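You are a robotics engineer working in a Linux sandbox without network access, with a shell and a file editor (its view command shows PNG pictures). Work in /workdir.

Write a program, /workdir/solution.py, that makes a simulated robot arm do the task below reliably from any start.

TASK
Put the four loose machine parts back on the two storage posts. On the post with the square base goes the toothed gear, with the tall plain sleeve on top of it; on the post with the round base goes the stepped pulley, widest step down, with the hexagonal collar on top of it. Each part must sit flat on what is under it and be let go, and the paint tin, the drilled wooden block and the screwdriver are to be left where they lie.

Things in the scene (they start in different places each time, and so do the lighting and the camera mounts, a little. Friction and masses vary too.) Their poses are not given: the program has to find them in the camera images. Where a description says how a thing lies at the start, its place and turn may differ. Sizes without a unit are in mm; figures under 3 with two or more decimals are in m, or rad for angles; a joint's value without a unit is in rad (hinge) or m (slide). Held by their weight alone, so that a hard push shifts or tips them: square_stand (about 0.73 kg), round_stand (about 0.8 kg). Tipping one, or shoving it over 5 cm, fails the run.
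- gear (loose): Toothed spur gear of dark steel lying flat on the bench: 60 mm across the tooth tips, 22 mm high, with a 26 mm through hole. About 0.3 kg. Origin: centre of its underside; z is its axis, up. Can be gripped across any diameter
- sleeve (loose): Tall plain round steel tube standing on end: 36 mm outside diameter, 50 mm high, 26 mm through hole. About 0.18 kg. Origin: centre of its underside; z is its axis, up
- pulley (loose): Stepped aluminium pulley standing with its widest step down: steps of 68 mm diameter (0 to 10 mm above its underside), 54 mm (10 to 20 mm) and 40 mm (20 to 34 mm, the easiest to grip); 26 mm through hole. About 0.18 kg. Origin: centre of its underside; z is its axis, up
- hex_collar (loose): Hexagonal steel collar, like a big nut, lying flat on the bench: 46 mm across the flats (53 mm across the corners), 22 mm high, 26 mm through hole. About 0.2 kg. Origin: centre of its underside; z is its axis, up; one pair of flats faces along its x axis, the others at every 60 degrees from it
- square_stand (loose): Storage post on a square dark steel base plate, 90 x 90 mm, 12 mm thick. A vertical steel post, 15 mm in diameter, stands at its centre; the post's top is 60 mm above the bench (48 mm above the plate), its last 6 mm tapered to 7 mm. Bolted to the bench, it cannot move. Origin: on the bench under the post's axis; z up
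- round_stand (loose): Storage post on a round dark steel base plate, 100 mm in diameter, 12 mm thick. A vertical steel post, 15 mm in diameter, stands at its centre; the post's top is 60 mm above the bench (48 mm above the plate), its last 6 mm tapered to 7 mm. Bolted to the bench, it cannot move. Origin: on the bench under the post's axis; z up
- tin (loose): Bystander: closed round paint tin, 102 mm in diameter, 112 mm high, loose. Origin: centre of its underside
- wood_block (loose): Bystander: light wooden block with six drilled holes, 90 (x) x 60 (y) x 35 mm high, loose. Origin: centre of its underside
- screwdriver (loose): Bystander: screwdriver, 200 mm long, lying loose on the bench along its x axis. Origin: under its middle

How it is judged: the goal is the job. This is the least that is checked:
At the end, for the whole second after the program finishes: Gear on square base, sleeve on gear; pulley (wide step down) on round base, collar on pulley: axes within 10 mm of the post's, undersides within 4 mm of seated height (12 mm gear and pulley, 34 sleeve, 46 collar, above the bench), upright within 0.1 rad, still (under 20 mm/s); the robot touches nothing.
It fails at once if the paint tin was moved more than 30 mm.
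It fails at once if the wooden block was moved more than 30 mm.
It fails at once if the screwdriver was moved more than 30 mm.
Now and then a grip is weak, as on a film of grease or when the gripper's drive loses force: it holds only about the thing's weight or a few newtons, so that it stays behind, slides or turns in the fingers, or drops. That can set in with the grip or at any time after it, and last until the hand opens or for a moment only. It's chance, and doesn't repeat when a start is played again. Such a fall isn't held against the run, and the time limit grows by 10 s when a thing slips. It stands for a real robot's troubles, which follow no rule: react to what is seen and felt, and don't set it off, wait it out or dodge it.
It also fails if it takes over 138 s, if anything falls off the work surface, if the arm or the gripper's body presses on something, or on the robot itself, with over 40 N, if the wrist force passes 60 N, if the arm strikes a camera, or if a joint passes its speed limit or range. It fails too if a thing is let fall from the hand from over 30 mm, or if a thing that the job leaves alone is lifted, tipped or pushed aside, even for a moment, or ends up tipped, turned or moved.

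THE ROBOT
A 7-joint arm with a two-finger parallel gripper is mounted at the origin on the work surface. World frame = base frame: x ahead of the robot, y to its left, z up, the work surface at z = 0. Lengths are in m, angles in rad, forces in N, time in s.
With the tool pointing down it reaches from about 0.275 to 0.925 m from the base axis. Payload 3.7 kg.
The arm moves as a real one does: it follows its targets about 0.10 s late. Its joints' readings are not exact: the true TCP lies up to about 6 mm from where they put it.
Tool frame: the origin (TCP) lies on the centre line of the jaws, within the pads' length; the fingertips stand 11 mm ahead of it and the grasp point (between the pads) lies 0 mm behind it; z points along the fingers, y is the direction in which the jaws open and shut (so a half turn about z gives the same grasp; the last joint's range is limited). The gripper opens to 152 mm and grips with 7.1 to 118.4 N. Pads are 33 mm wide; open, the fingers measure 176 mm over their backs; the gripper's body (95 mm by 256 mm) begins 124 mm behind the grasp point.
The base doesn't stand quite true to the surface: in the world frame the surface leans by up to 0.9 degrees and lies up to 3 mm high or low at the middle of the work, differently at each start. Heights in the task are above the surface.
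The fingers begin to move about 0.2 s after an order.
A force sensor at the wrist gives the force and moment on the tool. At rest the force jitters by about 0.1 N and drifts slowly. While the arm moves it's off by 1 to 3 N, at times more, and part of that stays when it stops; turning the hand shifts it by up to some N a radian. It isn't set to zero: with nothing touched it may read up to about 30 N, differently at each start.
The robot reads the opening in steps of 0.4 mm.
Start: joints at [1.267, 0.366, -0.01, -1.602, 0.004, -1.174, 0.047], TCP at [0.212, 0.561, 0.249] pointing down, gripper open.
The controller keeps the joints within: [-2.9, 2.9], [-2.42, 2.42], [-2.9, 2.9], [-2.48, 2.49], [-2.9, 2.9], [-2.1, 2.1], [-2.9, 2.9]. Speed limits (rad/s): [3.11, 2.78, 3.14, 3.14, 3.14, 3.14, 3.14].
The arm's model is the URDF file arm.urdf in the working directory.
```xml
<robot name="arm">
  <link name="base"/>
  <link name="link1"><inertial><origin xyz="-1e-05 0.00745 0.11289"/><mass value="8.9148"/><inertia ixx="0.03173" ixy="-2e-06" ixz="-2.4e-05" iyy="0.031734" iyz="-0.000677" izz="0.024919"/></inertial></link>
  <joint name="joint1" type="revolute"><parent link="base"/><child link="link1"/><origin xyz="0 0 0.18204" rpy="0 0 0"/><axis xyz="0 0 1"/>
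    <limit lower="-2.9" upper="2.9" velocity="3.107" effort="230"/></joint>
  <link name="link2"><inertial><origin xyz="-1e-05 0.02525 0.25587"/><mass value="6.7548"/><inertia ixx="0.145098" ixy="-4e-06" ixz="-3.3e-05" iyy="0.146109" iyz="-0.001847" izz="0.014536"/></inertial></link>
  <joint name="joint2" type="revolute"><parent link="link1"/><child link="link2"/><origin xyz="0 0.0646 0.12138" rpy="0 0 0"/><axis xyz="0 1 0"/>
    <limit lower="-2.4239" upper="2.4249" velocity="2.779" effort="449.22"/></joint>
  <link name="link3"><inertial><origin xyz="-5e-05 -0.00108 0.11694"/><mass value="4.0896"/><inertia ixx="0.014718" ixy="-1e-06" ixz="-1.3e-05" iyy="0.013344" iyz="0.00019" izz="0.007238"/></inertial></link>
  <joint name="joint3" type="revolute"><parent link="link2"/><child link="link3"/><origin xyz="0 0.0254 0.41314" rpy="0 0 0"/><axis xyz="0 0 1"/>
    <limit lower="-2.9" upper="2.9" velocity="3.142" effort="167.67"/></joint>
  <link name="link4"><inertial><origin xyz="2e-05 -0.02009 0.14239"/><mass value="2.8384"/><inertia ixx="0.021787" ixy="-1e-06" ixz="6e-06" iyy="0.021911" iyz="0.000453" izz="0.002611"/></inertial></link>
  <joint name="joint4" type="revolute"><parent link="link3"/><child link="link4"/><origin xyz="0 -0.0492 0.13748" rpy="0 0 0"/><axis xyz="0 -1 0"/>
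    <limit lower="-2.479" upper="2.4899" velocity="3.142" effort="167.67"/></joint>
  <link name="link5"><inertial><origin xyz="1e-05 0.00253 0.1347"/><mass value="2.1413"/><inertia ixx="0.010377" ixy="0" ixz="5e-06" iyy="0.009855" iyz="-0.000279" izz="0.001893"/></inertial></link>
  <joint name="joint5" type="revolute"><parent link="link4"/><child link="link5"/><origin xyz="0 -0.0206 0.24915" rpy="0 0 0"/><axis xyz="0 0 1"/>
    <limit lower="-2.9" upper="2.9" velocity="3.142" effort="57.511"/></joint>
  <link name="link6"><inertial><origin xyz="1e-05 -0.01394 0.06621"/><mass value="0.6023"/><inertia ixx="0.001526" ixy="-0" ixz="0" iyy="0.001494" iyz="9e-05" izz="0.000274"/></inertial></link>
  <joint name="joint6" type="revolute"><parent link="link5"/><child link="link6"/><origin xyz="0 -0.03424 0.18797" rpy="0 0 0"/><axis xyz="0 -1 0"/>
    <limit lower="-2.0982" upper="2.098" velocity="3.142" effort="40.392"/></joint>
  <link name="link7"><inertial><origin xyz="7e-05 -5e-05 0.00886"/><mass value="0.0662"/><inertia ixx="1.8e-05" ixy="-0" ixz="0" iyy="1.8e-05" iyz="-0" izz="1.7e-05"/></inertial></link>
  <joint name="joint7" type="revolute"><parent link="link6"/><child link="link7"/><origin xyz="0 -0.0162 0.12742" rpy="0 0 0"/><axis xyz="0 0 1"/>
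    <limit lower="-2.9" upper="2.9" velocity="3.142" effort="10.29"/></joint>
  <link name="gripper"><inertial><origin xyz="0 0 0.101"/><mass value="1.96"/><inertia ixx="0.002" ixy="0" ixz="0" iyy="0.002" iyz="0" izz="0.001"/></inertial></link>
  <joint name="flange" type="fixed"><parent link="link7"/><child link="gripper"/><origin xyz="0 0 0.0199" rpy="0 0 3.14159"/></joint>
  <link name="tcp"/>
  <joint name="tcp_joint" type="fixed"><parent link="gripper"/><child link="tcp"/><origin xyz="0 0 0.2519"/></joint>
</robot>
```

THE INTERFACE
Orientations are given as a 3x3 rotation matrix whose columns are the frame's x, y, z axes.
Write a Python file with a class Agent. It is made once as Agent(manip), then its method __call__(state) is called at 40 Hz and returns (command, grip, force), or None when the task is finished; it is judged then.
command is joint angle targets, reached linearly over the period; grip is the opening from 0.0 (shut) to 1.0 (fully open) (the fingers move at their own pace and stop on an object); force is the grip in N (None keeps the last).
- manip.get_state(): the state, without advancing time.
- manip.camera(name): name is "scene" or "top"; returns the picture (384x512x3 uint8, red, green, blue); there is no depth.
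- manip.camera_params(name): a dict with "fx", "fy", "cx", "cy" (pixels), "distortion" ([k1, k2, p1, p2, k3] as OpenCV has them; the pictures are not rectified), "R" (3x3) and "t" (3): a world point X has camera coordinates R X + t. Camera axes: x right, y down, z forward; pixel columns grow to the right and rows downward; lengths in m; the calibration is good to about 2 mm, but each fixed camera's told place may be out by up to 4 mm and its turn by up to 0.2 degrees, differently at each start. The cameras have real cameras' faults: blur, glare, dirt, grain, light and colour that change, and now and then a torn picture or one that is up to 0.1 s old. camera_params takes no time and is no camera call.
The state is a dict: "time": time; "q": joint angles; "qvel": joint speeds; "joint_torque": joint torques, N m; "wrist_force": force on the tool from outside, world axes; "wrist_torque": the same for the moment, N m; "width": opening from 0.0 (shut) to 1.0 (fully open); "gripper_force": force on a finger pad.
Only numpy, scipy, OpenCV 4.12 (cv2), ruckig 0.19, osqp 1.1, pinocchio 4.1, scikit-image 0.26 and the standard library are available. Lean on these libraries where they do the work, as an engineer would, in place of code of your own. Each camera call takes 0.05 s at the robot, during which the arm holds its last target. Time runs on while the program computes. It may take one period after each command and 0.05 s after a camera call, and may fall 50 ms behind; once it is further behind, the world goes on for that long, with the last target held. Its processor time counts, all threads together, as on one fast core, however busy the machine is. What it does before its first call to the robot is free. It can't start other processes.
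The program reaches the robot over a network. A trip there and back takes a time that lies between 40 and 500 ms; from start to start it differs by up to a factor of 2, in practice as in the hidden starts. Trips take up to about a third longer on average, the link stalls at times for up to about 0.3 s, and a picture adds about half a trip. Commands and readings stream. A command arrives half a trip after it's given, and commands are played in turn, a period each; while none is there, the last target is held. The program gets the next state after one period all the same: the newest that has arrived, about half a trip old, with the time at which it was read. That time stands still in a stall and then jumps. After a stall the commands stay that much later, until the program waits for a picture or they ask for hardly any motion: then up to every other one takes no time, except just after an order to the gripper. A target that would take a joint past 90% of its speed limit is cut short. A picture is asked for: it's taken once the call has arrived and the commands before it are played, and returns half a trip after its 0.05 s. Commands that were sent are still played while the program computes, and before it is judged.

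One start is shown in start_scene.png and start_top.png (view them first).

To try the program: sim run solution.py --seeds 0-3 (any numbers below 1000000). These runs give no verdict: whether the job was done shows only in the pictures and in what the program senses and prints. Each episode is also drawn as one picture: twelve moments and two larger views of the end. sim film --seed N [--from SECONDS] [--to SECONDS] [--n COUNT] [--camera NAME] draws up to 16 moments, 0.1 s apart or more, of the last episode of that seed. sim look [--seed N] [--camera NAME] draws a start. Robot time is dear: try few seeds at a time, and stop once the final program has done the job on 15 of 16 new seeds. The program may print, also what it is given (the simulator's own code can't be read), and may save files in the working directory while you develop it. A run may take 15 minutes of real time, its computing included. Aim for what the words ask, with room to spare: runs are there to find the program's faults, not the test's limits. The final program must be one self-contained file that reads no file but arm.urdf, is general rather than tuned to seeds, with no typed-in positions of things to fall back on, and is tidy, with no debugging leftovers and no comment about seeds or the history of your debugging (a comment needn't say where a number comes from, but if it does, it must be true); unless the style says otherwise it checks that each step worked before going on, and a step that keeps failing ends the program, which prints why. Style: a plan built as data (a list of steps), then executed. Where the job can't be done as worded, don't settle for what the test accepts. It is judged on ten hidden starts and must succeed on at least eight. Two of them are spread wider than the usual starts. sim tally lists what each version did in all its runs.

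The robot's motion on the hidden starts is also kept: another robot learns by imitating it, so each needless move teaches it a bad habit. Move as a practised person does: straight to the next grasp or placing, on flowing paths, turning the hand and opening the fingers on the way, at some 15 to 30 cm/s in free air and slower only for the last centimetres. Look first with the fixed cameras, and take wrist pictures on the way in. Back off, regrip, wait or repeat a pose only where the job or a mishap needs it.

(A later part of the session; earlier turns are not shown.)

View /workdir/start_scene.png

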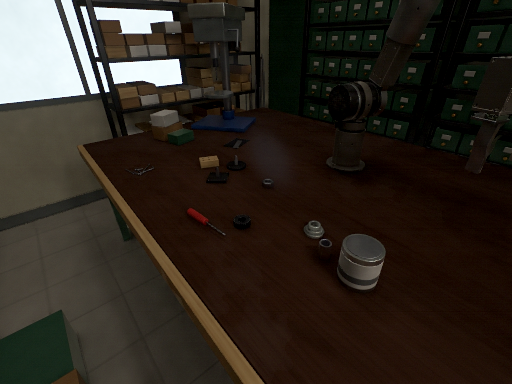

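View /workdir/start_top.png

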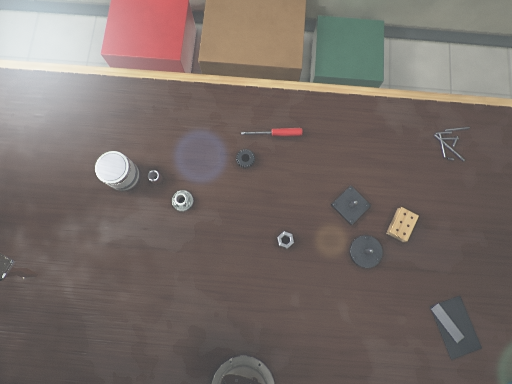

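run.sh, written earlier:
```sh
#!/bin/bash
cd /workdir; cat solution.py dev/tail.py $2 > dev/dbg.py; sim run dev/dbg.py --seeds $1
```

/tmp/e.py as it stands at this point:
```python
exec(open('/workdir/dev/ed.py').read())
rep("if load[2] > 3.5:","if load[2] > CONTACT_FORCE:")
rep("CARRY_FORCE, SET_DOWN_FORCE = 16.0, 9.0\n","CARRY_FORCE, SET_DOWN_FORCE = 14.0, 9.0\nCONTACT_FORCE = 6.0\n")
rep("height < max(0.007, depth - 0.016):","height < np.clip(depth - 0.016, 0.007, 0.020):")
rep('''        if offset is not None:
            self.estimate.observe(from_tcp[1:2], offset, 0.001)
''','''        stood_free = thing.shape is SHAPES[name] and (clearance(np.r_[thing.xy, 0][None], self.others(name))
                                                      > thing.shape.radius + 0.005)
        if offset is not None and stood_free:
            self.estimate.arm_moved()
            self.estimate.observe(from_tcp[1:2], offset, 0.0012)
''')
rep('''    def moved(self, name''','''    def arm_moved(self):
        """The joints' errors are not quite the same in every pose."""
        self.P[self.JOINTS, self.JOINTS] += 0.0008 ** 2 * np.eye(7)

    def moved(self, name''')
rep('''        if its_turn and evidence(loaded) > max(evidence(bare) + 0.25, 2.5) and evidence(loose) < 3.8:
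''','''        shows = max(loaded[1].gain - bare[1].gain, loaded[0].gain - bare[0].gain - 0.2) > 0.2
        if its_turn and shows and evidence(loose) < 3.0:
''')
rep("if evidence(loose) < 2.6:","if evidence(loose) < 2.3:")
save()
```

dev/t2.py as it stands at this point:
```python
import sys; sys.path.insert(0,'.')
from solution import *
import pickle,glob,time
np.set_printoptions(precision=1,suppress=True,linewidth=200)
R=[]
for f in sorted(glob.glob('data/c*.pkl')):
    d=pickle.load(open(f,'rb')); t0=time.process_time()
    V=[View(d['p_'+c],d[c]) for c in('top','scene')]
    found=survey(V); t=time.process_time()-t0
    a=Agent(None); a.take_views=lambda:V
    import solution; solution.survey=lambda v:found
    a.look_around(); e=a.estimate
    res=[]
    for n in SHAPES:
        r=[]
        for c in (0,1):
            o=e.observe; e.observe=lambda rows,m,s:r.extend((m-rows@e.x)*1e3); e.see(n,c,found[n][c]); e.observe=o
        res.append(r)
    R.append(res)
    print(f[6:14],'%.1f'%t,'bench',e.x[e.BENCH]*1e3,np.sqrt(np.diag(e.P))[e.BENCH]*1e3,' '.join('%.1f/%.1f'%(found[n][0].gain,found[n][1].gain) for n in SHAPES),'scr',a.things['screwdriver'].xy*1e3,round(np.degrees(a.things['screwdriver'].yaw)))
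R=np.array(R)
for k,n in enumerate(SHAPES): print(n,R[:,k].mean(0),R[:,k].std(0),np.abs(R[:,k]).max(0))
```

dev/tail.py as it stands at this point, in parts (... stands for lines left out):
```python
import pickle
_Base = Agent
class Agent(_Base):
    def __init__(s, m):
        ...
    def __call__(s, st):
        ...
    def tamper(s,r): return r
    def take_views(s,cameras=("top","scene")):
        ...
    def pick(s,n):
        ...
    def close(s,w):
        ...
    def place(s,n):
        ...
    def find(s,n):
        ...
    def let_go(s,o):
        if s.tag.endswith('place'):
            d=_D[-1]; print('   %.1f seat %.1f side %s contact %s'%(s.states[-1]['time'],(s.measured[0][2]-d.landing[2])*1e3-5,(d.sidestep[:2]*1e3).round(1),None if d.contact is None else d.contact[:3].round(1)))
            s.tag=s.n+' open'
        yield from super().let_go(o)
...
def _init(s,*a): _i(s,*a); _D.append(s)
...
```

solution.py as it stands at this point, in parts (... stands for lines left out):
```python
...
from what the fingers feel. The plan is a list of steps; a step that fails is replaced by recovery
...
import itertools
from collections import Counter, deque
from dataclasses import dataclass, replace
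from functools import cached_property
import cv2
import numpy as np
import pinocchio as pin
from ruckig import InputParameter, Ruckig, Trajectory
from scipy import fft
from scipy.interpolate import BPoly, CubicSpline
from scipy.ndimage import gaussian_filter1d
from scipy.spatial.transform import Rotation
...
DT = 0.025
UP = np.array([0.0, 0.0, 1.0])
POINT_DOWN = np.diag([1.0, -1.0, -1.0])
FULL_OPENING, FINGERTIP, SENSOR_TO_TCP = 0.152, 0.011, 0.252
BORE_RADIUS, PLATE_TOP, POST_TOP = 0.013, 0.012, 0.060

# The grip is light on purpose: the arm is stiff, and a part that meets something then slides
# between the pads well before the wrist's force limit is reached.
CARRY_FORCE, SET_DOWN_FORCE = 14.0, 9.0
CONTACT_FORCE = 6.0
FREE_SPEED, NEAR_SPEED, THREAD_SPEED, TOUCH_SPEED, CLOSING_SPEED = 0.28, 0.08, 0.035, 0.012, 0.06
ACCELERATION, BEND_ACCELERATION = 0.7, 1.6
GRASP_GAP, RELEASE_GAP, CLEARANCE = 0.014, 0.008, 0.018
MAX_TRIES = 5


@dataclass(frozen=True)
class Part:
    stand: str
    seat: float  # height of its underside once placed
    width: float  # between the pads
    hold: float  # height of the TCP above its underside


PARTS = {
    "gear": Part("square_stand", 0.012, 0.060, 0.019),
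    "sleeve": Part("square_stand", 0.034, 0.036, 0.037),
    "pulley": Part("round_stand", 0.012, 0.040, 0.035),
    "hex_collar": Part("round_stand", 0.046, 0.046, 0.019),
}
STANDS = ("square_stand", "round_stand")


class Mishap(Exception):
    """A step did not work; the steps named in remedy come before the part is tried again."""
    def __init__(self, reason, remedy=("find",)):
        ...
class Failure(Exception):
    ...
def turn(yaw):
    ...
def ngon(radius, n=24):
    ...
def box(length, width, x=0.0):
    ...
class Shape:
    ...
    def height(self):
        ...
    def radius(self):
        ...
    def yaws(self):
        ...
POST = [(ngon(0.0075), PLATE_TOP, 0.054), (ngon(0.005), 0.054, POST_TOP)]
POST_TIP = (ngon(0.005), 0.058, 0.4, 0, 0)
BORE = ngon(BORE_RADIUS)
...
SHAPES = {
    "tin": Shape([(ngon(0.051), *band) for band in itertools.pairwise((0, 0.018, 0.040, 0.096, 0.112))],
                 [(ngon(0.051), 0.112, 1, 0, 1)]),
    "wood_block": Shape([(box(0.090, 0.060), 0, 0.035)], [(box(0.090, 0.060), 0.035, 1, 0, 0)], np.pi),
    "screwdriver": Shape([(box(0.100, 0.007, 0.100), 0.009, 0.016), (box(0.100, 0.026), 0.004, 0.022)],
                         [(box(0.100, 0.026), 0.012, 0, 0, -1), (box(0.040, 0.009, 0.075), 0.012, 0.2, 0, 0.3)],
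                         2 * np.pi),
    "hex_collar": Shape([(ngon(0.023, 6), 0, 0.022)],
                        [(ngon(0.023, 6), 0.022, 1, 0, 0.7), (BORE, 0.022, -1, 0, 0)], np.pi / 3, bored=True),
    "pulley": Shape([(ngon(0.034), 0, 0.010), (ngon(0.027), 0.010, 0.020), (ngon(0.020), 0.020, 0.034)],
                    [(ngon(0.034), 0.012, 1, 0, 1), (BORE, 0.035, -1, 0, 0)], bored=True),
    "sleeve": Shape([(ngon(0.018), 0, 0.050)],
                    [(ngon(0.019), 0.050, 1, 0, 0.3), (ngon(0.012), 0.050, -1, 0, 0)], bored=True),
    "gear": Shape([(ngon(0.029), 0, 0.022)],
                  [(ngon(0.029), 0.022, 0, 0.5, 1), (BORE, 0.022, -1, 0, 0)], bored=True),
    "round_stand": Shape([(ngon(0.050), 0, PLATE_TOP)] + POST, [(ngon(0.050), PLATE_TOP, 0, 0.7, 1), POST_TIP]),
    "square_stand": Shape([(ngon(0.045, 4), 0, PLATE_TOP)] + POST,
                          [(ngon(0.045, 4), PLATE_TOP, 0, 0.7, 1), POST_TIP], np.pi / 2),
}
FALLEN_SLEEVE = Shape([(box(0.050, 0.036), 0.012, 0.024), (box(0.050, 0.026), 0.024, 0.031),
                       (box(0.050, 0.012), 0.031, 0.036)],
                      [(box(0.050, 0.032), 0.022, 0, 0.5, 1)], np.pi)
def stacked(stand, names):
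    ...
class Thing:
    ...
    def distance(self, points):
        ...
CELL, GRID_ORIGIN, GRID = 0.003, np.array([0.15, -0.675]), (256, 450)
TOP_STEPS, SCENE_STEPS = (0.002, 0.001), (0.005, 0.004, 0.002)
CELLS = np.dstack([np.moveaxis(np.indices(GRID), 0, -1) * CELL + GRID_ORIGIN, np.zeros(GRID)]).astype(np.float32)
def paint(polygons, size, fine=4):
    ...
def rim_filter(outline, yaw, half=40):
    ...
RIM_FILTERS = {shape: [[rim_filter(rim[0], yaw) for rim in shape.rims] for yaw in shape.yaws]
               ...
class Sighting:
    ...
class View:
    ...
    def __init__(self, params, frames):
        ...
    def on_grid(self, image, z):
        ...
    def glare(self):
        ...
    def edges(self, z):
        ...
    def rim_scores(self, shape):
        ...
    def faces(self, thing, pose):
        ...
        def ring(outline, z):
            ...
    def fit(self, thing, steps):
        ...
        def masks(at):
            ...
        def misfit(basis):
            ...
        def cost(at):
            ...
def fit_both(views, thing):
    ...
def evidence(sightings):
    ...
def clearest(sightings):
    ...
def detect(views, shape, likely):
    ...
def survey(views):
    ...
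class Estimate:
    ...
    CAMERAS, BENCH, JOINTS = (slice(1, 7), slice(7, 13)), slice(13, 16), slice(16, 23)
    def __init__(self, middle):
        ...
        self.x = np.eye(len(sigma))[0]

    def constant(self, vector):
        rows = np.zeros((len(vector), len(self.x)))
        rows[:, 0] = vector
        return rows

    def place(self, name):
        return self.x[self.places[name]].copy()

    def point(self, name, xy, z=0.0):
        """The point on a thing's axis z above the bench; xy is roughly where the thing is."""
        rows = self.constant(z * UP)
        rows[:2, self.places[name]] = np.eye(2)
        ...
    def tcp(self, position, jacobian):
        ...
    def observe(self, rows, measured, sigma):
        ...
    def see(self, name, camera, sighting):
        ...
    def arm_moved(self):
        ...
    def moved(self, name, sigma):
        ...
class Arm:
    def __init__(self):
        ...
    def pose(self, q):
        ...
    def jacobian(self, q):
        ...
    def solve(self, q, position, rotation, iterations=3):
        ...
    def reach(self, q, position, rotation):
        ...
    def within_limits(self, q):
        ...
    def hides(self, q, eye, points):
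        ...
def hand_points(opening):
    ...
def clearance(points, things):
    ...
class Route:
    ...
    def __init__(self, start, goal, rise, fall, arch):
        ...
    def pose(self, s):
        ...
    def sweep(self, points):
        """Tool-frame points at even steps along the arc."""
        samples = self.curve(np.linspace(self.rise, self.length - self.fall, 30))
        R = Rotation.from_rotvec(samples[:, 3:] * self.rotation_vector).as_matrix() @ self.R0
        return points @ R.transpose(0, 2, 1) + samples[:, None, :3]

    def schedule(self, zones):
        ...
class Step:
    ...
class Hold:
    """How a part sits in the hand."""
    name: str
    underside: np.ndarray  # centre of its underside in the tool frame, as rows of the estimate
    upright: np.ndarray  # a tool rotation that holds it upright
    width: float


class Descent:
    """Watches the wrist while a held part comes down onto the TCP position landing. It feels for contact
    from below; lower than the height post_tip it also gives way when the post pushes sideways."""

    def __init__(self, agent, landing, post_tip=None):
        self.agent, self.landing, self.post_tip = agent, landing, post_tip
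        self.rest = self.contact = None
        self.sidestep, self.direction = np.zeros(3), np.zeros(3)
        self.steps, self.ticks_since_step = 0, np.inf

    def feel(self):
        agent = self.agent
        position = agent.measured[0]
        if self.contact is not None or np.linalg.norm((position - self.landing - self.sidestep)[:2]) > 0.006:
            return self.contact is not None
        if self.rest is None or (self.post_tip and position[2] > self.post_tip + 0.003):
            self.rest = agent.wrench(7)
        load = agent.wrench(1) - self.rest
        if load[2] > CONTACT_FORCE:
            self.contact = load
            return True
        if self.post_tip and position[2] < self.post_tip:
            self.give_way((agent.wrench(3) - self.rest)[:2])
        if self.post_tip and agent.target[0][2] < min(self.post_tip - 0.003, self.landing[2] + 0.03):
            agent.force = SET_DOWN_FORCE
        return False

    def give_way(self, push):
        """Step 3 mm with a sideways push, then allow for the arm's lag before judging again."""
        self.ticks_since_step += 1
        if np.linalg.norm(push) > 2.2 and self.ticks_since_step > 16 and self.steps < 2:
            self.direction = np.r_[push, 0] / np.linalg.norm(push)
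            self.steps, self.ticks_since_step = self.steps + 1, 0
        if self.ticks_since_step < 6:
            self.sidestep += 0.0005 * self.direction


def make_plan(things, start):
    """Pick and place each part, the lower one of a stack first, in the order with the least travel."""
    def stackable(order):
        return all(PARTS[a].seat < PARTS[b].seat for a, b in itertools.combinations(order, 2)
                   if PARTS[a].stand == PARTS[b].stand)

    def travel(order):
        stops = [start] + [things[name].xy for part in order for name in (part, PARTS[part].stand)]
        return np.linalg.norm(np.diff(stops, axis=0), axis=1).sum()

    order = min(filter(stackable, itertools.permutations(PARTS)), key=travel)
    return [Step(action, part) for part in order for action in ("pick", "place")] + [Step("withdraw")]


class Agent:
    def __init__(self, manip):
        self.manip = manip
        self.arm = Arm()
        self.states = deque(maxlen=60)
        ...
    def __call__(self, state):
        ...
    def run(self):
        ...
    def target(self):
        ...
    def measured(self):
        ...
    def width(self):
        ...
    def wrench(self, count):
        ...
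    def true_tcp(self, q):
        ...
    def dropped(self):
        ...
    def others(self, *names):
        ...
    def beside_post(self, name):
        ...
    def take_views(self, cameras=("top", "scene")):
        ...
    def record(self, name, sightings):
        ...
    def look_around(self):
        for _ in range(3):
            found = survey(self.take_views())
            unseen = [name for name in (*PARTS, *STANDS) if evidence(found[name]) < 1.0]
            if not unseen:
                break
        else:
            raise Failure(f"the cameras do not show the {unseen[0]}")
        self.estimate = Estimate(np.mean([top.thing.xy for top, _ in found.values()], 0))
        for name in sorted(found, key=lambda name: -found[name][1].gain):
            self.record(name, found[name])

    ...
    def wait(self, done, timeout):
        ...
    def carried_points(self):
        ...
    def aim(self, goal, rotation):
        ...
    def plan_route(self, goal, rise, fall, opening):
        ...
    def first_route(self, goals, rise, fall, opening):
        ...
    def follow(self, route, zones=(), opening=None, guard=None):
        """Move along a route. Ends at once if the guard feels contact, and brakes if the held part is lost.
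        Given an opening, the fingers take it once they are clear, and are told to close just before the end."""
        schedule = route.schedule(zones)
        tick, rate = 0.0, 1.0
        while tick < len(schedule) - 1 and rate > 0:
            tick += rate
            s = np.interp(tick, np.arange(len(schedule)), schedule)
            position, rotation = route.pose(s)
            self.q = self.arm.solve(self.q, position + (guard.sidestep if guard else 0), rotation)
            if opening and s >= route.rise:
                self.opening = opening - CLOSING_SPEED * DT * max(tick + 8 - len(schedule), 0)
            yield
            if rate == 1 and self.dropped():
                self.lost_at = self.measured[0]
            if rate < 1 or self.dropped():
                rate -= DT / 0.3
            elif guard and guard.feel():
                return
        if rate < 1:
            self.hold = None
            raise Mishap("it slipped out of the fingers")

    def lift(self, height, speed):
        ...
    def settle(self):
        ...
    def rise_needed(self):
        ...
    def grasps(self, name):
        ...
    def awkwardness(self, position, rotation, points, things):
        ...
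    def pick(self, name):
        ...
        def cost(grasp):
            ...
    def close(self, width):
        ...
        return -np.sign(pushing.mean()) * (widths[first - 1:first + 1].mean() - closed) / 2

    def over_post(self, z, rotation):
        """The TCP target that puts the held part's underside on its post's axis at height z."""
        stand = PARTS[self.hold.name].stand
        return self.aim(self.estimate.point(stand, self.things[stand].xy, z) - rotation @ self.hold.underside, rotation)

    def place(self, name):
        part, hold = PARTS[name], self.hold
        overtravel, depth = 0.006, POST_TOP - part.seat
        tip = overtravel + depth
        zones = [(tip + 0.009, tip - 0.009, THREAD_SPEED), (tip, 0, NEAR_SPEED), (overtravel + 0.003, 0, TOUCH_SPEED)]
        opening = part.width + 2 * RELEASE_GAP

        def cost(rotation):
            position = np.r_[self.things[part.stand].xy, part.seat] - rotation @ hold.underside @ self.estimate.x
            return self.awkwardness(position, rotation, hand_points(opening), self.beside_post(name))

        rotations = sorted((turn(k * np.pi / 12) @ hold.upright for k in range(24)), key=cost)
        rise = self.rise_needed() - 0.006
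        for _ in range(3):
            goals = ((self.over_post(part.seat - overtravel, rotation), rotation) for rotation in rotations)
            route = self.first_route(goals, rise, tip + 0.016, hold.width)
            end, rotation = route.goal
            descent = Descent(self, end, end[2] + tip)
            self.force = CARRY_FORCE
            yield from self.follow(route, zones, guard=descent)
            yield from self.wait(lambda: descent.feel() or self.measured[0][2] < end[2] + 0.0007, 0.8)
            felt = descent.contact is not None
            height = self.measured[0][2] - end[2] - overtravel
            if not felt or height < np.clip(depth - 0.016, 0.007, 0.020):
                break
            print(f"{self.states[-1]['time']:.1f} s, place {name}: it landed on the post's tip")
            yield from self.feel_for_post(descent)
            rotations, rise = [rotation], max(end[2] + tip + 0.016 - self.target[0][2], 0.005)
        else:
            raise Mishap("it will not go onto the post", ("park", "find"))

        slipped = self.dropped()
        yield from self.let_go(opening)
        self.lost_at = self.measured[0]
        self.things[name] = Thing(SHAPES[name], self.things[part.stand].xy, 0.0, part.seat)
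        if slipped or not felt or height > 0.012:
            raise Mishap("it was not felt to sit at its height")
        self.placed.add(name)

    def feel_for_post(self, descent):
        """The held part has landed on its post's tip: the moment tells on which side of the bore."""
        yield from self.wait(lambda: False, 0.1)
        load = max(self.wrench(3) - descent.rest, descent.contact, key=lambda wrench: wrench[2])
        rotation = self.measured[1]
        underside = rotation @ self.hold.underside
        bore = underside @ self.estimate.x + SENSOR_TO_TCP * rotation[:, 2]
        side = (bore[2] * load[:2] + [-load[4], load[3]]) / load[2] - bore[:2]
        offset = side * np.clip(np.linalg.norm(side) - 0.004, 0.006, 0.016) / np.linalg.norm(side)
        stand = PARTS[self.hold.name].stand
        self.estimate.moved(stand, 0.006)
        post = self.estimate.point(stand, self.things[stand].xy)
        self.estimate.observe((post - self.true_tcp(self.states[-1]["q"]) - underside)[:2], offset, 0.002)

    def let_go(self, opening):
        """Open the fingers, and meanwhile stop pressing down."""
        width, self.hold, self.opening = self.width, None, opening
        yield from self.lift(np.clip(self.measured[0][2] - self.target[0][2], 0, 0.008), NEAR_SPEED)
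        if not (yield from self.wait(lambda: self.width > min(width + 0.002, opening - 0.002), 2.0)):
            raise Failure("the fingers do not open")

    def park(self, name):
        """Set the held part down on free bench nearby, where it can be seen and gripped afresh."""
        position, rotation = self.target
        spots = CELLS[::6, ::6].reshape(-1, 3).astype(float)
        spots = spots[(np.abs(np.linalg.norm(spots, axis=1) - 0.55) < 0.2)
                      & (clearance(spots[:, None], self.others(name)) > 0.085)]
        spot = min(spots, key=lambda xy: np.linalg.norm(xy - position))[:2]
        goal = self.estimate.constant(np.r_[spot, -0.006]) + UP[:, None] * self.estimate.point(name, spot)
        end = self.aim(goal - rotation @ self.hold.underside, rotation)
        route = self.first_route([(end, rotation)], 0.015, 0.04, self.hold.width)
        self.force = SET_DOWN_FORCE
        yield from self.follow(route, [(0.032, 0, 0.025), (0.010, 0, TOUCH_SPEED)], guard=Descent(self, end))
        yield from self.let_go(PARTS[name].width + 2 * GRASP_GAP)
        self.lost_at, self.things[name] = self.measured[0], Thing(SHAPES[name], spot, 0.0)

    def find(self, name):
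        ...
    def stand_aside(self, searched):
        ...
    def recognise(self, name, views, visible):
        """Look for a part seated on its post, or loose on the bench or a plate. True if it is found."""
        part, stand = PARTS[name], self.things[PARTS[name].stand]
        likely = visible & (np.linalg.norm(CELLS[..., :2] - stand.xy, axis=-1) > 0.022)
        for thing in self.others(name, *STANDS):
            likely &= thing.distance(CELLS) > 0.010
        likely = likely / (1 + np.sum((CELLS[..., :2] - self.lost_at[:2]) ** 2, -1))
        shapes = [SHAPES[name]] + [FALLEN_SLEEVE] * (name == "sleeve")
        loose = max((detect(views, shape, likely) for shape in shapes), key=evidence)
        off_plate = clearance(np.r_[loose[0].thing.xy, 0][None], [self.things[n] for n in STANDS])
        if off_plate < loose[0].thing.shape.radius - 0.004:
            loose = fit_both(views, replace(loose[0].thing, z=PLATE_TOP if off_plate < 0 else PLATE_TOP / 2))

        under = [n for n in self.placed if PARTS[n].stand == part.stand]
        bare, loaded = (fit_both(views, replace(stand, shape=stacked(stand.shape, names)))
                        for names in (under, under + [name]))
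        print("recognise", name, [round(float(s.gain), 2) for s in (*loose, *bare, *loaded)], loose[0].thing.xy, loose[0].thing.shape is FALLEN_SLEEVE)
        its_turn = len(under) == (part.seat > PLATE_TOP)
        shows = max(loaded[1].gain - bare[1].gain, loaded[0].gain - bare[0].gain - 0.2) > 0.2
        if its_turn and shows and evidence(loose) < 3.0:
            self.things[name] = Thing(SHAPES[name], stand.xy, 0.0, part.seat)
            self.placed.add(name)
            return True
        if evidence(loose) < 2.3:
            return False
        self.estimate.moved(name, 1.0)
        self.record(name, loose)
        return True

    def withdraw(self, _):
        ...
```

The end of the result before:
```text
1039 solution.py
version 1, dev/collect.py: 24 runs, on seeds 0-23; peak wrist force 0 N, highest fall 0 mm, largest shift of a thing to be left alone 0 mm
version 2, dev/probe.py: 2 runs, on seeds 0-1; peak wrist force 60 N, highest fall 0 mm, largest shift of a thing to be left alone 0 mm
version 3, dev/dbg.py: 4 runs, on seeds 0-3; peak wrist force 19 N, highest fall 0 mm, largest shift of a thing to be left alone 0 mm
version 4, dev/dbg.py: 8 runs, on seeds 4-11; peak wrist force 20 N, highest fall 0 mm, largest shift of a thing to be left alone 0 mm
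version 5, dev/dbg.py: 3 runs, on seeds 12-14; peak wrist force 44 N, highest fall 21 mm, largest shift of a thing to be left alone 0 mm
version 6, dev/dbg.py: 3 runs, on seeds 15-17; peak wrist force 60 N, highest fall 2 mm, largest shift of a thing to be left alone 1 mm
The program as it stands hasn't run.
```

```bash
cd /workdir; cat > dev/lat.py <<'E'
import pickle,glob,numpy as np
np.set_printoptions(precision=1,suppress=True,linewidth=200)
DEP={'gear':48,'pulley':48,'sleeve':26,'hex_collar':14}
R=[]
for fn in sorted(glob.glob('logs/*.log')):
    L=[];f=open(fn,'rb')
    while 1:
        try: L.append(pickle.load(f))
        except Exception: break
    o=[]
    for i in range(1,len(L)):
        if L[i]['tag'].endswith('open') and L[i-1]['tag'].endswith('place'):
            n=L[i]['tag'].split()[0]; seat=L[i]['p'][2]; tip=seat+DEP[n]/1e3
            j=i
            while j>0 and L[j]['p'][2]<tip+.003: j-=1
            W=np.array([np.r_[l['wrist_force'],l['wrist_torque']] for l in L[j-6:i]]); rest=np.median(W[:7],0)
            m=np.array([np.median(W[k-2:k+1],0)-rest for k in range(8,len(W)-2)])
            if not len(m): continue
            e=(L[j+3]['p']-L[j+3]['cmd'])[:2]*1e3
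            a,b=np.linalg.norm(m[:,:2],axis=1).max(),np.linalg.norm(m[:,3:5],axis=1).max()/.27
            o.append('%s F%.1f M%.1f e%.1f'%(n[:3],a,b,np.linalg.norm(e))); R.append((a,b,np.linalg.norm(e)))
    print(fn[5:13],' | '.join(o))
print(np.percentile(R,[50,75,90],axis=0))
E
python3 dev/lat.py; sim film --seed 16 --from 16 --to 19.5 --n 4 --camera scene
```

View /workdir/pics/film_44_16.png

```text
00501886 gea F0.7 M0.1 e0.8 | pul F4.8 M2.5 e53.8 | pul F2.7 M3.3 e3.0 | sle F3.3 M2.4 e1.8
00996701 pul F0.8 M0.2 e0.2 | gea F0.9 M0.4 e0.5 | sle F0.8 M0.4 e0.9 | hex F0.7 M0.2 e1.2
01041458 pul F0.6 M0.1 e1.0 | hex F0.8 M0.1 e1.1 | gea F1.5 M0.7 e0.2 | sle F1.0 M0.3 e1.0
01221780 pul F1.8 M2.8 e1.8 | gea F3.0 M2.2 e1.6 | hex F0.5 M0.2 e1.0 | hex F2.3 M2.3 e1.6 | sle F0.8 M0.6 e0.5
01241264 gea F0.9 M0.2 e1.3 | pul F0.7 M0.2 e1.5 | hex F0.6 M0.2 e1.7 | sle F0.7 M0.2 e2.6
01328321 pul F1.8 M2.0 e0.4 | gea F0.9 M0.2 e1.1 | sle F0.7 M1.9 e3.0
01337902 gea F0.8 M0.1 e0.8 | sle F0.8 M0.1 e2.0 | pul F1.3 M0.8 e0.3
01466860 gea F3.7 M3.5 e1.6
01812165 gea F0.6 M0.1 e1.1 | pul F1.0 M0.2 e1.6 | hex F0.5 M0.1 e1.5 | sle F0.8 M0.2 e2.0
02218787 gea F0.9 M0.2 e1.8 | sle F0.6 M0.1 e1.8 | pul F1.2 M0.1 e1.3 | hex F0.4 M0.1 e1.3
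02404397 pul F1.0 M0.1 e1.4 | hex F0.6 M0.2 e1.1 | gea F0.9 M0.2 e2.3 | sle F0.9 M0.2 e0.6
02897058 pul F0.7 M0.3 e2.6 | hex F0.8 M0.1 e0.4 | gea F0.9 M0.1 e1.0 | sle F0.5 M0.2 e0.9
03194458 gea F0.6 M0.4 e1.2 | pul F0.9 M0.4 e0.4 | hex F0.4 M0.2 e1.0 | sle F0.7 M0.4 e1.0
03841446 gea F0.9 M0.1 e2.9 | pul F1.3 M0.1 e1.5 | hex F0.6 M0.1 e1.7 | sle F1.5 M0.5 e3.4
04292407 pul F0.9 M0.1 e2.1 | gea F0.8 M0.2 e0.7 | hex F0.9 M0.1 e1.2 | sle F0.7 M0.1 e0.9
04514409 pul F1.6 M2.0 e2.2 | gea F1.8 M2.2 e1.2 | hex F2.9 M3.0 e1.6 | sle F2.5 M3.4 e1.3
05972540 pul F1.0 M0.3 e1.2 | gea F0.9 M0.4 e0.7 | sle F1.4 M0.5 e0.9 | hex F0.5 M0.1 e1.1
06131387 gea F0.8 M0.1 e1.3 | pul F0.7 M0.1 e1.9 | sle F1.0 M0.2 e1.6 | hex F0.4 M0.1 e1.8
[[0.9 0.2 1.3]
 [1.3 0.5 1.8]
 [2.3 2.3 2.4]]
picture: /workdir/pics/part_0_16.png
```

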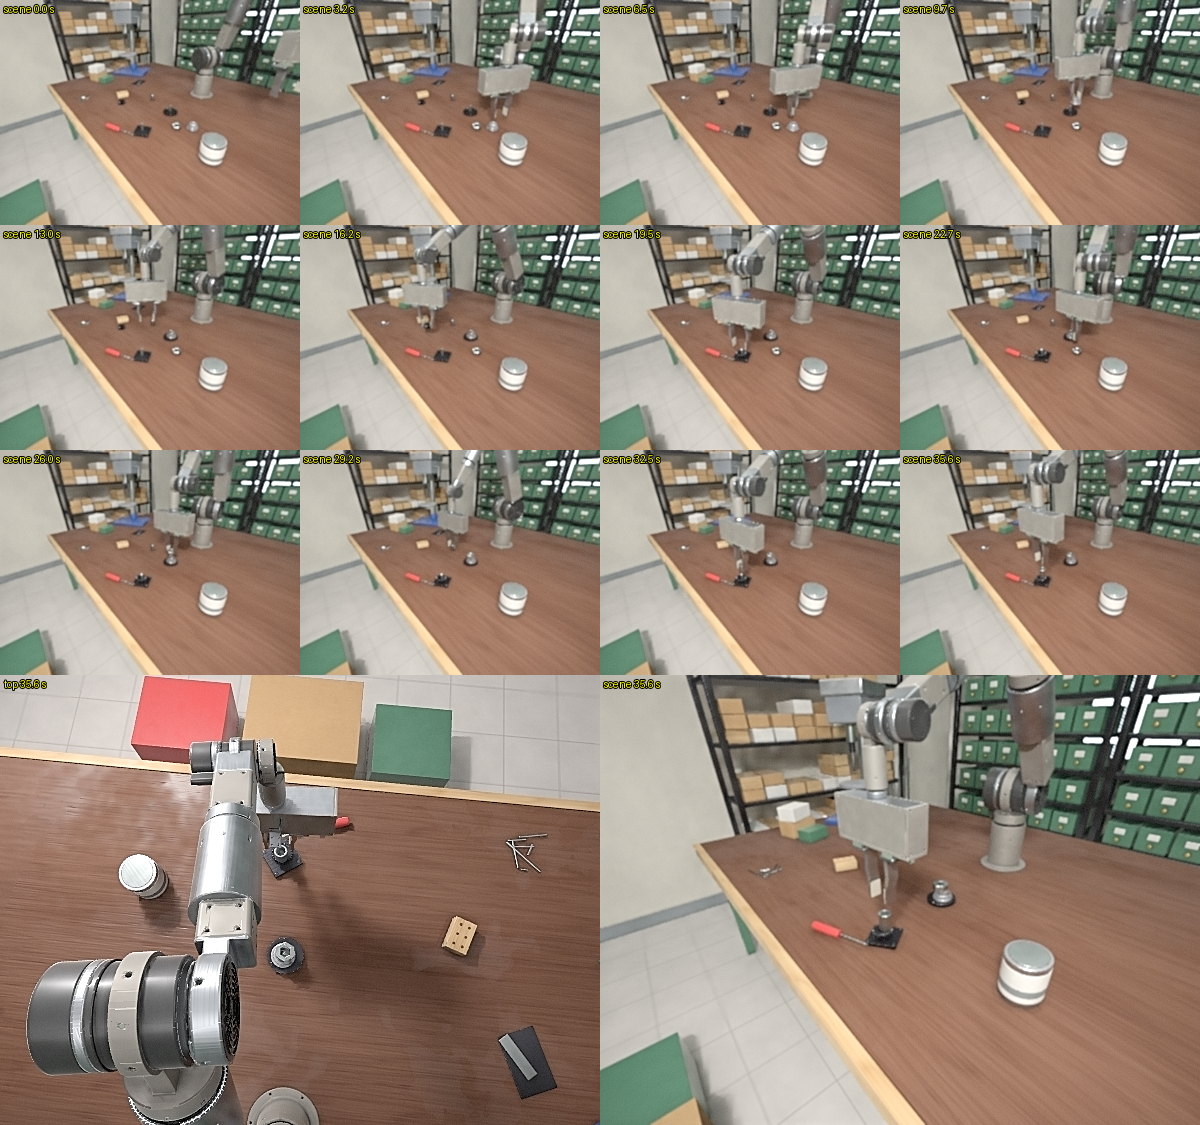

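```bash
cd /workdir; cp solution.py dev/before_lead.py; cat > /tmp/e.py <<'E'
exec(open('/workdir/dev/ed.py').read())
rep('0.012, 0.060, 0.019)','0.012, 0.060, 0.020)')
rep('0.046, 0.046, 0.019)','0.046, 0.046, 0.020)')
rep('0.012, 0.040, 0.035)','0.012, 0.040, 0.0355)')
rep("0.28, 0.08, 0.035, 0.012, 0.06","0.28, 0.08, 0.03, 0.012, 0.06")
rep("CONTACT_FORCE = 6.0\n","CONTACT_FORCE, RUBBING_FORCE = 6.0, 1.0\n")
rep("MAX_TRIES = 5\n","OVERTRAVEL = 0.005  # how far past its expected seat a part is lowered in search of contact\nMAX_TRIES = 5\n")
between("class Descent:","def make_plan",'''class Descent:
    """Guards a held part on its way down to the TCP position end, which is OVERTRAVEL below its seat,
    over a post that stands depth above that seat. It feels for contact from below, gives way when the
    post pushes sideways, and keeps the target from running ahead of the arm where contact is likely."""

    def __init__(self, agent, end, depth=0.0):
        self.agent, self.end, self.depth = agent, end, depth
        self.seat = end[2] + OVERTRAVEL
        self.tip = self.seat + depth
        self.rest = self.contact = None
        self.sidestep, self.direction = np.zeros(3), np.zeros(3)
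        self.steps, self.ticks_since_step = 0, np.inf

    def room(self):
        """How much lower the target may go now, so that the link's delay cannot turn into force."""
        z = self.agent.measured[0][2]
        above_seat = min(z, self.seat + 0.0025) - 0.002
        above_tip = min(z, self.tip + 0.001) - 0.0055 - 2 * max(self.tip - 0.005 - z, 0)
        return max(self.agent.target[0][2] - max(above_seat, above_tip), 0)

    def feel(self):
        """True once the part has been stopped from below."""
        agent = self.agent
        position = agent.measured[0]
        if self.contact is not None or np.linalg.norm((position - self.end - self.sidestep)[:2]) > 0.007:
            return self.contact is not None
        if self.rest is None or position[2] > self.tip + 0.003:
            self.rest = agent.wrench(7)
        if agent.wrench(1)[2] - self.rest[2] > CONTACT_FORCE:
            self.rest = agent.wrench(7)
            self.contact = agent.wrench(1) - self.rest
            return True
        if self.depth and position[2] < self.tip:
            moment = (agent.wrench(3) - self.rest)[3:]
            self.give_way(np.cross(UP, moment) / SENSOR_TO_TCP)
        if agent.target[0][2] < min(self.tip - 0.003, self.seat + 0.024):
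            agent.force = SET_DOWN_FORCE
        return False

    def give_way(self, push):
        """Step 3 mm with a sideways push, then allow for the arm's lag before judging again."""
        self.ticks_since_step += 1
        if np.linalg.norm(push) > RUBBING_FORCE and self.ticks_since_step > 16 and self.steps < 2:
            self.direction = push / np.linalg.norm(push)
            self.steps, self.ticks_since_step = self.steps + 1, 0
        if self.ticks_since_step < 6:
            self.sidestep += 0.0005 * self.direction


''')
between("        tick, rate = 0.0, 1.0\n","            position, rotation = route.pose(s)\n            self.q = self.arm.solve(self.q, position + (guard",'''        ticks = np.arange(len(schedule))
        s, tick, rate = 0.0, 0.0, 1.0
        for _ in range(len(schedule) + round(4.0 / DT)):
            if tick >= ticks[-1] or rate <= 0:
                break
            tick += rate
            if guard and s > route.length - route.fall:
                tick = min(tick, np.interp(s + guard.room(), schedule, ticks))
            s = np.interp(tick, ticks, schedule)
''')
between("        overtravel, depth = 0.006,","        opening = part.width + 2 * RELEASE_GAP",'''        depth = POST_TOP - part.seat
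        tip = OVERTRAVEL + depth
        zones = [(tip + 0.006, tip - 0.009, THREAD_SPEED), (tip, 0, NEAR_SPEED), (OVERTRAVEL + 0.003, 0, TOUCH_SPEED)]
''')
between("        for _ in range(3):\n            goals = ((self.over_post","            if not felt or height <",'''        for _ in range(2):
            goals = ((self.over_post(part.seat - OVERTRAVEL, rotation), rotation) for rotation in rotations)
            route = self.first_route(goals, rise, tip + 0.016, hold.width)
            rotation = route.goal[1]
            self.force = CARRY_FORCE
            descent = yield from self.set_down(route, zones, depth)
            felt, height = descent.contact is not None, self.measured[0][2] - descent.seat
''')
rep('''max(end[2] + tip + 0.016 - self.target[0][2], 0.005)''','''max(descent.tip + 0.016 - self.target[0][2], 0.005)''')
rep('''    def place(self, name):
        part, hold''','''    def set_down(self, route, zones, depth=0.0):
        """Follow a route until the held part is stopped from below or the route runs out."""
        descent = Descent(self, route.goal[0], depth)
        yield from self.follow(route, zones, guard=descent)
        yield from self.wait(lambda: descent.feel() or self.measured[0][2] < descent.end[2] + 0.0007, 0.8)
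        return descent

    def place(self, name):
        part, hold''')
rep('''        yield from self.wait(lambda: False, 0.1)
        load = max(self.wrench(3) - descent.rest, descent.contact, key=lambda wrench: wrench[2])
''','''        yield
        load = descent.contact + self.wrench(1) - descent.rest
''')
rep("[-load[4], load[3]]) / load[2] - bore[:2]","[-load[4], load[3]]) / max(load[2], CONTACT_FORCE) - bore[:2]")
rep("np.clip(np.linalg.norm(side) - 0.004, 0.006, 0.016)","np.clip(np.linalg.norm(side) - 0.004, 0.007, 0.012)")
rep('''        yield from self.lift(np.clip(self.measured[0][2] - self.target[0][2], 0, 0.008), NEAR_SPEED)
''','''        yield from self.lift(np.clip(1.4 * (self.measured[0][2] - self.target[0][2]), 0, 0.008), NEAR_SPEED)
''')
rep("np.r_[spot, -0.006]","np.r_[spot, -OVERTRAVEL]")
rep('''        self.force = SET_DOWN_FORCE
        yield from self.follow(route, [(0.032, 0, 0.025), (0.010, 0, TOUCH_SPEED)], guard=Descent(self, end))
''','''        yield from self.set_down(route, [(0.03, 0, THREAD_SPEED), (OVERTRAVEL + 0.003, 0, TOUCH_SPEED)])
''')
rep("np.linspace(self.rise, self.length - self.fall, 30)","np.linspace(self.rise, self.length - self.fall, 36)")
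rep('''        print("recognise", name, [round(float(s.gain), 2) for s in (*loose, *bare, *loaded)], loose[0].thing.xy, loose[0].thing.shape is FALLEN_SLEEVE)
''','')
save()
E
python3 /tmp/e.py; sed -i 's/d.landing\[2\])\*1e3-5/d.seat)*1e3/' dev/tail.py; python3 -c "import solution"; grep -n "" solution.py | sed -n '596,730p'; grep -n "" solution.py | sed -n '/def park/,$p'
```

```bash
cd /workdir; time dev/run.sh 15-17 dev/scenB.py
```

```text
596:class Agent:
597:    def __init__(self, manip):
598:        self.manip = manip
599:        self.arm = Arm()
600:        self.states = deque(maxlen=60)
601:        self.q = None
602:        self.opening, self.force = FULL_OPENING, CARRY_FORCE
603:        self.things, self.scene_gains, self.placed = {}, {}, set()
604:        self.estimate = self.hold = self.lost_at = None
605:        self.tries = Counter()
606:        self.script = self.run()
607:
608:    def __call__(self, state):
609:        if not self.states or state["time"] > self.states[-1]["time"]:
610:            self.states.append(state)
611:        try:
612:            next(self.script)
613:        except StopIteration:
614:            return None
615:        return self.q, self.opening / FULL_OPENING, self.force
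616:
617:    def run(self):
618:        self.q = np.array(self.states[-1]["q"])
619:        try:
620:            self.look_around()
621:            plan = deque(make_plan(self.things, self.target[0][:2]))
622:            while plan:
623:                step = plan.popleft()
624:                if step.part in self.placed:
625:                    continue
626:                try:
627:                    yield from getattr(self, step.action)(step.part)
628:                except Mishap as mishap:
629:                    print(f"{self.states[-1]['time']:.1f} s, {step.action} {step.part}: {mishap}")
630:                    self.tries[step.part] += 1
631:                    if self.tries[step.part] >= MAX_TRIES:
632:                        raise Failure(f"the {step.part} keeps failing: {mishap}") from mishap
633:                    again = [Step(action, step.part) for action in (*mishap.remedy, "pick", "place")]
634:                    plan = deque(again + [later for later in plan if later.part != step.part])
635:            print("All four parts are on their posts.")
636:        except Failure as failure:
637:            print(f"Stopped: {failure}.")
638:
639:    # ---- readings
640:
641:    @property
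642:    def target(self):
643:        return self.arm.pose(self.q)
644:
645:    @property
646:    def measured(self):
647:        return self.arm.pose(self.states[-1]["q"])
648:
649:    @property
650:    def width(self):
651:        return self.states[-1]["width"] * FULL_OPENING
652:
653:    def wrench(self, count):
654:        """Median wrist force and moment over the latest readings."""
655:        return np.median([np.r_[s["wrist_force"], s["wrist_torque"]] for s in list(self.states)[-count:]], 0)
656:
657:    def true_tcp(self, q):
658:        return self.estimate.tcp(self.arm.pose(q)[0], self.arm.jacobian(q))
659:
660:    def dropped(self):
661:        slack = all(state["gripper_force"] < 0.05 for state in list(self.states)[-8:])
662:        return self.hold is not None and (self.width < self.hold.width - 0.005 or slack)
663:
664:    def others(self, *names):
665:        return [thing for name, thing in self.things.items() if name not in names]
666:
667:    def beside_post(self, name):
668:        """Everything but a part, its stand and what is on that stand."""
669:        stand = PARTS[name].stand
670:        return self.others(name, stand, *[n for n in self.placed if PARTS[n].stand == stand])
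671:
672:    def take_views(self, cameras=("top", "scene")):
673:        return [View(self.manip.camera_params(name), [self.manip.camera(name) for _ in range(3)]) for name in cameras]
674:
675:    def record(self, name, sightings):
676:        """Take a thing's top and scene sightings into the estimate."""
677:        for camera, sighting in enumerate(sightings):
678:            self.estimate.see(name, camera, sighting)
679:        self.things[name] = replace(clearest(sightings).thing)
680:        self.scene_gains[name] = sightings[1].gain
681:        for known, thing in self.things.items():
682:            if known not in self.placed:
683:                thing.xy = self.estimate.place(known)
684:
685:    def look_around(self):
686:        for _ in range(3):
687:            found = survey(self.take_views())
688:            unseen = [name for name in (*PARTS, *STANDS) if evidence(found[name]) < 1.0]
689:            if not unseen:
690:                break
691:        else:
692:            raise Failure(f"the cameras do not show the {unseen[0]}")
693:        self.estimate = Estimate(np.mean([top.thing.xy for top, _ in found.values()], 0))
694:        for name in sorted(found, key=lambda name: -found[name][1].gain):
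695:            self.record(name, found[name])
696:
697:    # ---- motion
698:
699:    def wait(self, done, timeout):
700:        for _ in range(round(timeout / DT)):
701:            if done():
702:                return True
703:            yield
704:        return False
705:
706:    def carried_points(self):
707:        """Rims of the held part, in the tool frame."""
708:        rims = [np.c_[outline[::3] if len(outline) > 6 else outline, np.full(8 if len(outline) > 6 else 6, z)]
709:                for outline, *heights in SHAPES[self.hold.name].layers for z in heights]
710:        return np.vstack(rims) @ self.hold.upright + self.hold.underside @ self.estimate.x
711:
712:    def aim(self, goal, rotation):
713:        """The target that brings the true TCP to goal (rows of the estimate), or None if out of reach."""
714:        position = goal @ self.estimate.x
715:        q = self.arm.reach(self.q, position, rotation)
716:        return None if q is None else 2 * position - self.true_tcp(q) @ self.estimate.x
717:
718:    def plan_route(self, goal, rise, fall, opening):
719:        """The lowest route to goal that keeps clear of everything, or None if the joints cannot follow it."""
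720:        start = self.target
721:        points = hand_points(opening)
722:        if self.hold:
723:            points = np.vstack([points, self.carried_points()])
724:        # What is under the hand at either end is passed closely by design; the rest gets a wider berth.
725:        things = self.others(self.hold and self.hold.name)
726:        berths = [0.010 if min(np.linalg.norm(thing.xy - end[0][:2]) for end in (start, goal)) < 0.03 else CLEARANCE
727:                  for thing in things]
728:        arch = np.clip(0.25 * np.linalg.norm((goal[0] - start[0])[:2]), 0.004, 0.06)
729:        best = None
730:        for extra_rise, extra_fall in sorted(itertools.product((0, 0.012, 0.03, 0.06, 0.10), repeat=2), key=sum):
965:    def park(self, name):
966:        """Set the held part down on free bench nearby, where it can be seen and gripped afresh."""
967:        position, rotation = self.target
968:        spots = CELLS[::6, ::6].reshape(-1, 3).astype(float)
969:        spots = spots[(np.abs(np.linalg.norm(spots, axis=1) - 0.55) < 0.2)
970:                      & (clearance(spots[:, None], self.others(name)) > 0.085)]
971:        spot = min(spots, key=lambda xy: np.linalg.norm(xy - position))[:2]
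972:        goal = self.estimate.constant(np.r_[spot, -OVERTRAVEL]) + UP[:, None] * self.estimate.point(name, spot)
973:        end = self.aim(goal - rotation @ self.hold.underside, rotation)
974:        route = self.first_route([(end, rotation)], 0.015, 0.04, self.hold.width)
975:        yield from self.set_down(route, [(0.03, 0, THREAD_SPEED), (OVERTRAVEL + 0.003, 0, TOUCH_SPEED)])
976:        yield from self.let_go(PARTS[name].width + 2 * GRASP_GAP)
977:        self.lost_at, self.things[name] = self.measured[0], Thing(SHAPES[name], spot, 0.0)
978:
979:    def find(self, name):
980:        """Find a part after a mishap: by a glance if it has just stayed behind, else with the arm out of the way."""
981:        yield from self.let_go(max(self.opening, self.width + 0.010))
982:        thing, position = self.things[name], self.target[0]
983:        stayed = thing.z == 0 and thing.shape is SHAPES[name] and np.linalg.norm(self.lost_at[:2] - thing.xy) < 0.03
984:        if stayed and position[2] > thing.shape.height + FINGERTIP + 0.015:
985:            yield from self.settle()
986:            glance = self.take_views(["scene"])[0].fit(thing, SCENE_STEPS)
987:            if glance.gain > np.clip(0.8 * self.scene_gains[name], 1.2, 2.4):
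988:                self.estimate.moved(name, 0.005)
989:                self.estimate.see(name, 1, glance)
990:                thing.xy = self.estimate.place(name)
991:                return
992:        searched = np.zeros(GRID, bool)
993:        for _ in range(3):
994:            yield from self.stand_aside(searched)
995:            views = self.take_views()
996:            visible = ~self.arm.hides(self.q, views[0].eye, CELLS)
997:            if self.recognise(name, views, visible):
998:                break
999:            searched |= visible
1000:        else:
1001:            raise Failure(f"the {name} is not to be seen lying in a way that can be gripped")
1002:        for other in set(PARTS) - self.placed - {name}:
1003:            gaps = np.linalg.norm([self.lost_at[:2], self.things[name].xy] - self.things[other].xy, axis=1)
1004:            if gaps.min() < 0.09 and name not in self.placed:
1005:                self.recognise(other, views, visible)
1006:
1007:    def stand_aside(self, searched):
1008:        """Take the shortest move after which the cameras see the unsearched bench around the mishap."""
1009:        cells = CELLS[::12, ::12][~searched[::12, ::12]]
1010:        distance = np.linalg.norm(cells[:, :2] - self.lost_at[:2], axis=1)
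1011:        weights = np.exp(-(distance / 0.1) ** 2) + 0.05 * np.exp(-(distance / 0.3) ** 2)
1012:        eyes = [-np.transpose(p["R"]) @ p["t"] for p in map(self.manip.camera_params, ("top", "scene"))]
1013:        position, rotation = self.target
1014:        level = turn(np.arctan2(rotation[0, 1], -rotation[1, 1])) @ POINT_DOWN
1015:        options = []
1016:        for azimuth, radius in itertools.product(np.linspace(-1.3, 1.3, 14), (0.40, 0.55)):
1017:            heading = turn(azimuth - np.arctan2(position[1], position[0]))
1018:            goal = turn(azimuth) @ [radius, 0, 0.18], heading @ level
1019:            q = self.arm.reach(self.q, *goal)
1020:            if q is not None:
1021:                hidden = self.arm.hides(q, eyes[0], cells) + 0.5 * self.arm.hides(q, eyes[1], cells)
1022:                options.append((10 * np.average(hidden, weights=weights) + np.linalg.norm(goal[0] - position), goal))
1023:        goals = [goal for _, goal in sorted(options, key=lambda option: option[0])]
1024:        rise = max(self.rise_needed(), 0.08 - position[2], 0.005)
1025:        yield from self.follow(self.first_route(goals, rise, 0.0, self.opening))
1026:        yield from self.settle()
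1027:
1028:    def recognise(self, name, views, visible):
1029:        """Look for a part seated on its post, or loose on the bench or a plate. True if it is found."""
1030:        part, stand = PARTS[name], self.things[PARTS[name].stand]
1031:        likely = visible & (np.linalg.norm(CELLS[..., :2] - stand.xy, axis=-1) > 0.022)
1032:        for thing in self.others(name, *STANDS):
1033:            likely &= thing.distance(CELLS) > 0.010
1034:        likely = likely / (1 + np.sum((CELLS[..., :2] - self.lost_at[:2]) ** 2, -1))
1035:        shapes = [SHAPES[name]] + [FALLEN_SLEEVE] * (name == "sleeve")
1036:        loose = max((detect(views, shape, likely) for shape in shapes), key=evidence)
1037:        off_plate = clearance(np.r_[loose[0].thing.xy, 0][None], [self.things[n] for n in STANDS])
1038:        if off_plate < loose[0].thing.shape.radius - 0.004:
1039:            loose = fit_both(views, replace(loose[0].thing, z=PLATE_TOP if off_plate < 0 else PLATE_TOP / 2))
1040:
1041:        under = [n for n in self.placed if PARTS[n].stand == part.stand]
1042:        bare, loaded = (fit_both(views, replace(stand, shape=stacked(stand.shape, names)))
1043:                        for names in (under, under + [name]))
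1044:        its_turn = len(under) == (part.seat > PLATE_TOP)
1045:        shows = max(loaded[1].gain - bare[1].gain, loaded[0].gain - bare[0].gain - 0.2) > 0.2
1046:        if its_turn and shows and evidence(loose) < 3.0:
1047:            self.things[name] = Thing(SHAPES[name], stand.xy, 0.0, part.seat)
1048:            self.placed.add(name)
1049:            return True
1050:        if evidence(loose) < 2.3:
1051:            return False
1052:        self.estimate.moved(name, 1.0)
1053:        self.record(name, loose)
1054:        return True
1055:
1056:    def withdraw(self, _):
1057:        if self.rise_needed() > 0:
1058:            yield from self.lift(self.rise_needed() + 0.03, 0.2)
1059:        yield from self.settle()
```

```text
seed 15: ran (35.43 s, 1.0 s of it while the program computed)
  peaks (forces smoothed over 0.04 s; joint_speed as a share of its limit): {'wrist_N': 18.31, 'joint_speed': 0.33}
  printed:
    id 01221780
      STUNT low
    5.6 pulley w 39.4 touch 0.0 pred -0.7
      STUNT pulley [ 6.  -9.2  0. ]
       8.5 seat 0.1 side [-2.5  4.8] contact [-0.6 -0.7  7. ]
    11.2 gear w 60.3 touch 2.2 pred 0.6
      STUNT gear [-7.9 -1.3  0. ]
       15.7 seat -1.8 side [ 3.  -0.2] contact [-0.8  1.2 11.7]
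    18.6 hex_collar w 45.7 touch 2.6 pred 0.8
      STUNT hex_collar [-7.7  2.1  0. ]
       22.1 seat 0.2 side [ 2.9 -0.8] contact [-1.7 -0.4 10.2]
    25.2 sleeve w 36.0 touch 0.0 pred 0.1
      STUNT sleeve [ -2.5 -10.7   0. ]
    26.0 s, place sleeve: it slipped out of the fingers
    26.3 found sleeve False [0.439 0.08 ] 0.0 False
    28.3 sleeve w 34.5 touch -1.4 pred 0.0
    31.2 s, place sleeve: it landed on the post's tip
      shift [-10.    0.6  -0.1] [0. 0. 0.]
       33.0 seat 4.9 side [ 2.8 -1. ] contact [-2.6 -0.1 12.8]
    All four parts are on their posts.
seed 16: ran (30.36 s, 1.19 s of it while the program computed)
  peaks (forces smoothed over 0.04 s; joint_speed as a share of its limit): {'wrist_N': 18.78, 'joint_speed': 0.24}
  printed:
    id 04514409
      STUNT low
    4.7 pulley w 52.1 touch -2.4 pred -1.0
    4.7 s, pick pulley: the fingertips are too low
    6.0 pulley w 39.4 touch 2.7 pred 2.0
      STUNT pulley [ 2.3 -7.7  0. ]
       9.0 seat 0.5 side [-2.   5.2] contact [-0.8 -0.6  7.6]
    12.5 gear w 60.0 touch -1.7 pred -0.1
      STUNT gear [ 7.7 -2.3  0. ]
       16.2 seat -0.2 side [-2.3  1.9] contact [-1.3  0.8  8.8]
    19.2 hex_collar w 45.7 touch 4.2 pred 0.4
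      STUNT hex_collar [  1.8 -12.9   0. ]
       21.5 seat 0.5 side [-0.3  4.5] contact [-1.8 -3.2 18.2]
    24.5 sleeve w 36.4 touch None pred -0.0
      STUNT sleeve [-6.  -5.3  0. ]
       28.0 seat -1.3 side [5.  3.3] contact [ 2.9  0.6 11. ]
    All four parts are on their posts.
seed 17: ran (55.04 s, 2.12 s of it while the program computed)
  peaks (forces smoothed over 0.04 s; joint_speed as a share of its limit): {'wrist_N': 23.8, 'joint_speed': 0.23}
  printed:
    id 01466860
      STUNT low
    6.3 gear w 59.6 touch 1.1 pred -0.7
      STUNT gear [5.3 9.7 0. ]
    8.2 s, place gear: it landed on the post's tip
      shift [ 2.3 -4.6 -0. ] [0. 0. 0.]
    8.3 s, place gear: it landed on the post's tip
      shift [-10.2  -0.1  -0. ] [0. 0. 0.]
    8.3 s, place gear: it will not go onto the post
       10.2 seat 5.5 side [0. 0.] contact [ 0.1 -2.9  8.5]
    12.9 found gear False [0.354 0.182] 0.0 False
    16.8 gear w 61.1 touch -4.5 pred 0.2
       19.5 seat 2.1 side [1.  2.8] contact [-2.4  0.4 20.9]
    22.6 pulley w 53.2 touch -1.4 pred -0.1
    22.6 s, pick pulley: the fingertips are too low
    24.0 pulley w 39.7 touch None pred 1.4
      STUNT pulley [  7.1 -10.9   0. ]
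    26.8 s, place pulley: it landed on the post's tip
      shift [ 0.2 -6.1 -0. ] [0. 0. 0.]
    26.8 s, place pulley: it landed on the post's tip
      shift [-0.6 -0.8 -0. ] [0. 0. 0.]
    26.9 s, place pulley: it will not go onto the post
       29.2 seat 0.3 side [0. 0.] contact [-0.8  0.8  5.3]
    32.3 found pulley False [0.662 0.269] 0.0 False
    36.6 pulley w 39.7 touch -1.9 pred -0.2
       39.3 seat 0.2 side [1.  2.8] contact [-1.6 -0.3 11.5]
    42.2 sleeve w 36.0 touch 1.7 pred -0.1
      STUNT sleeve [11.2 -6.7  0. ]
       45.0 seat 1.2 side [-3.3  4.8] contact [ 0.7 -0.2  6.4]
    48.7 hex_collar w 45.7 touch -1.2 pred -0.0
      STUNT hex_collar [ 5.9 11.6  0. ]
       52.6 seat 1.5 side [0. 0.] contact [-2.   0.5 13. ]
    All four parts are on their posts.
seed 15 drawn, picture: /workdir/pics/film_47_15.png
seed 16 drawn, picture: /workdir/pics/film_47_16.png
seed 17 drawn, picture: /workdir/pics/film_47_17.png
3 run

real	3m13.091s
user	0m0.104s
sys	0m0.023s
```

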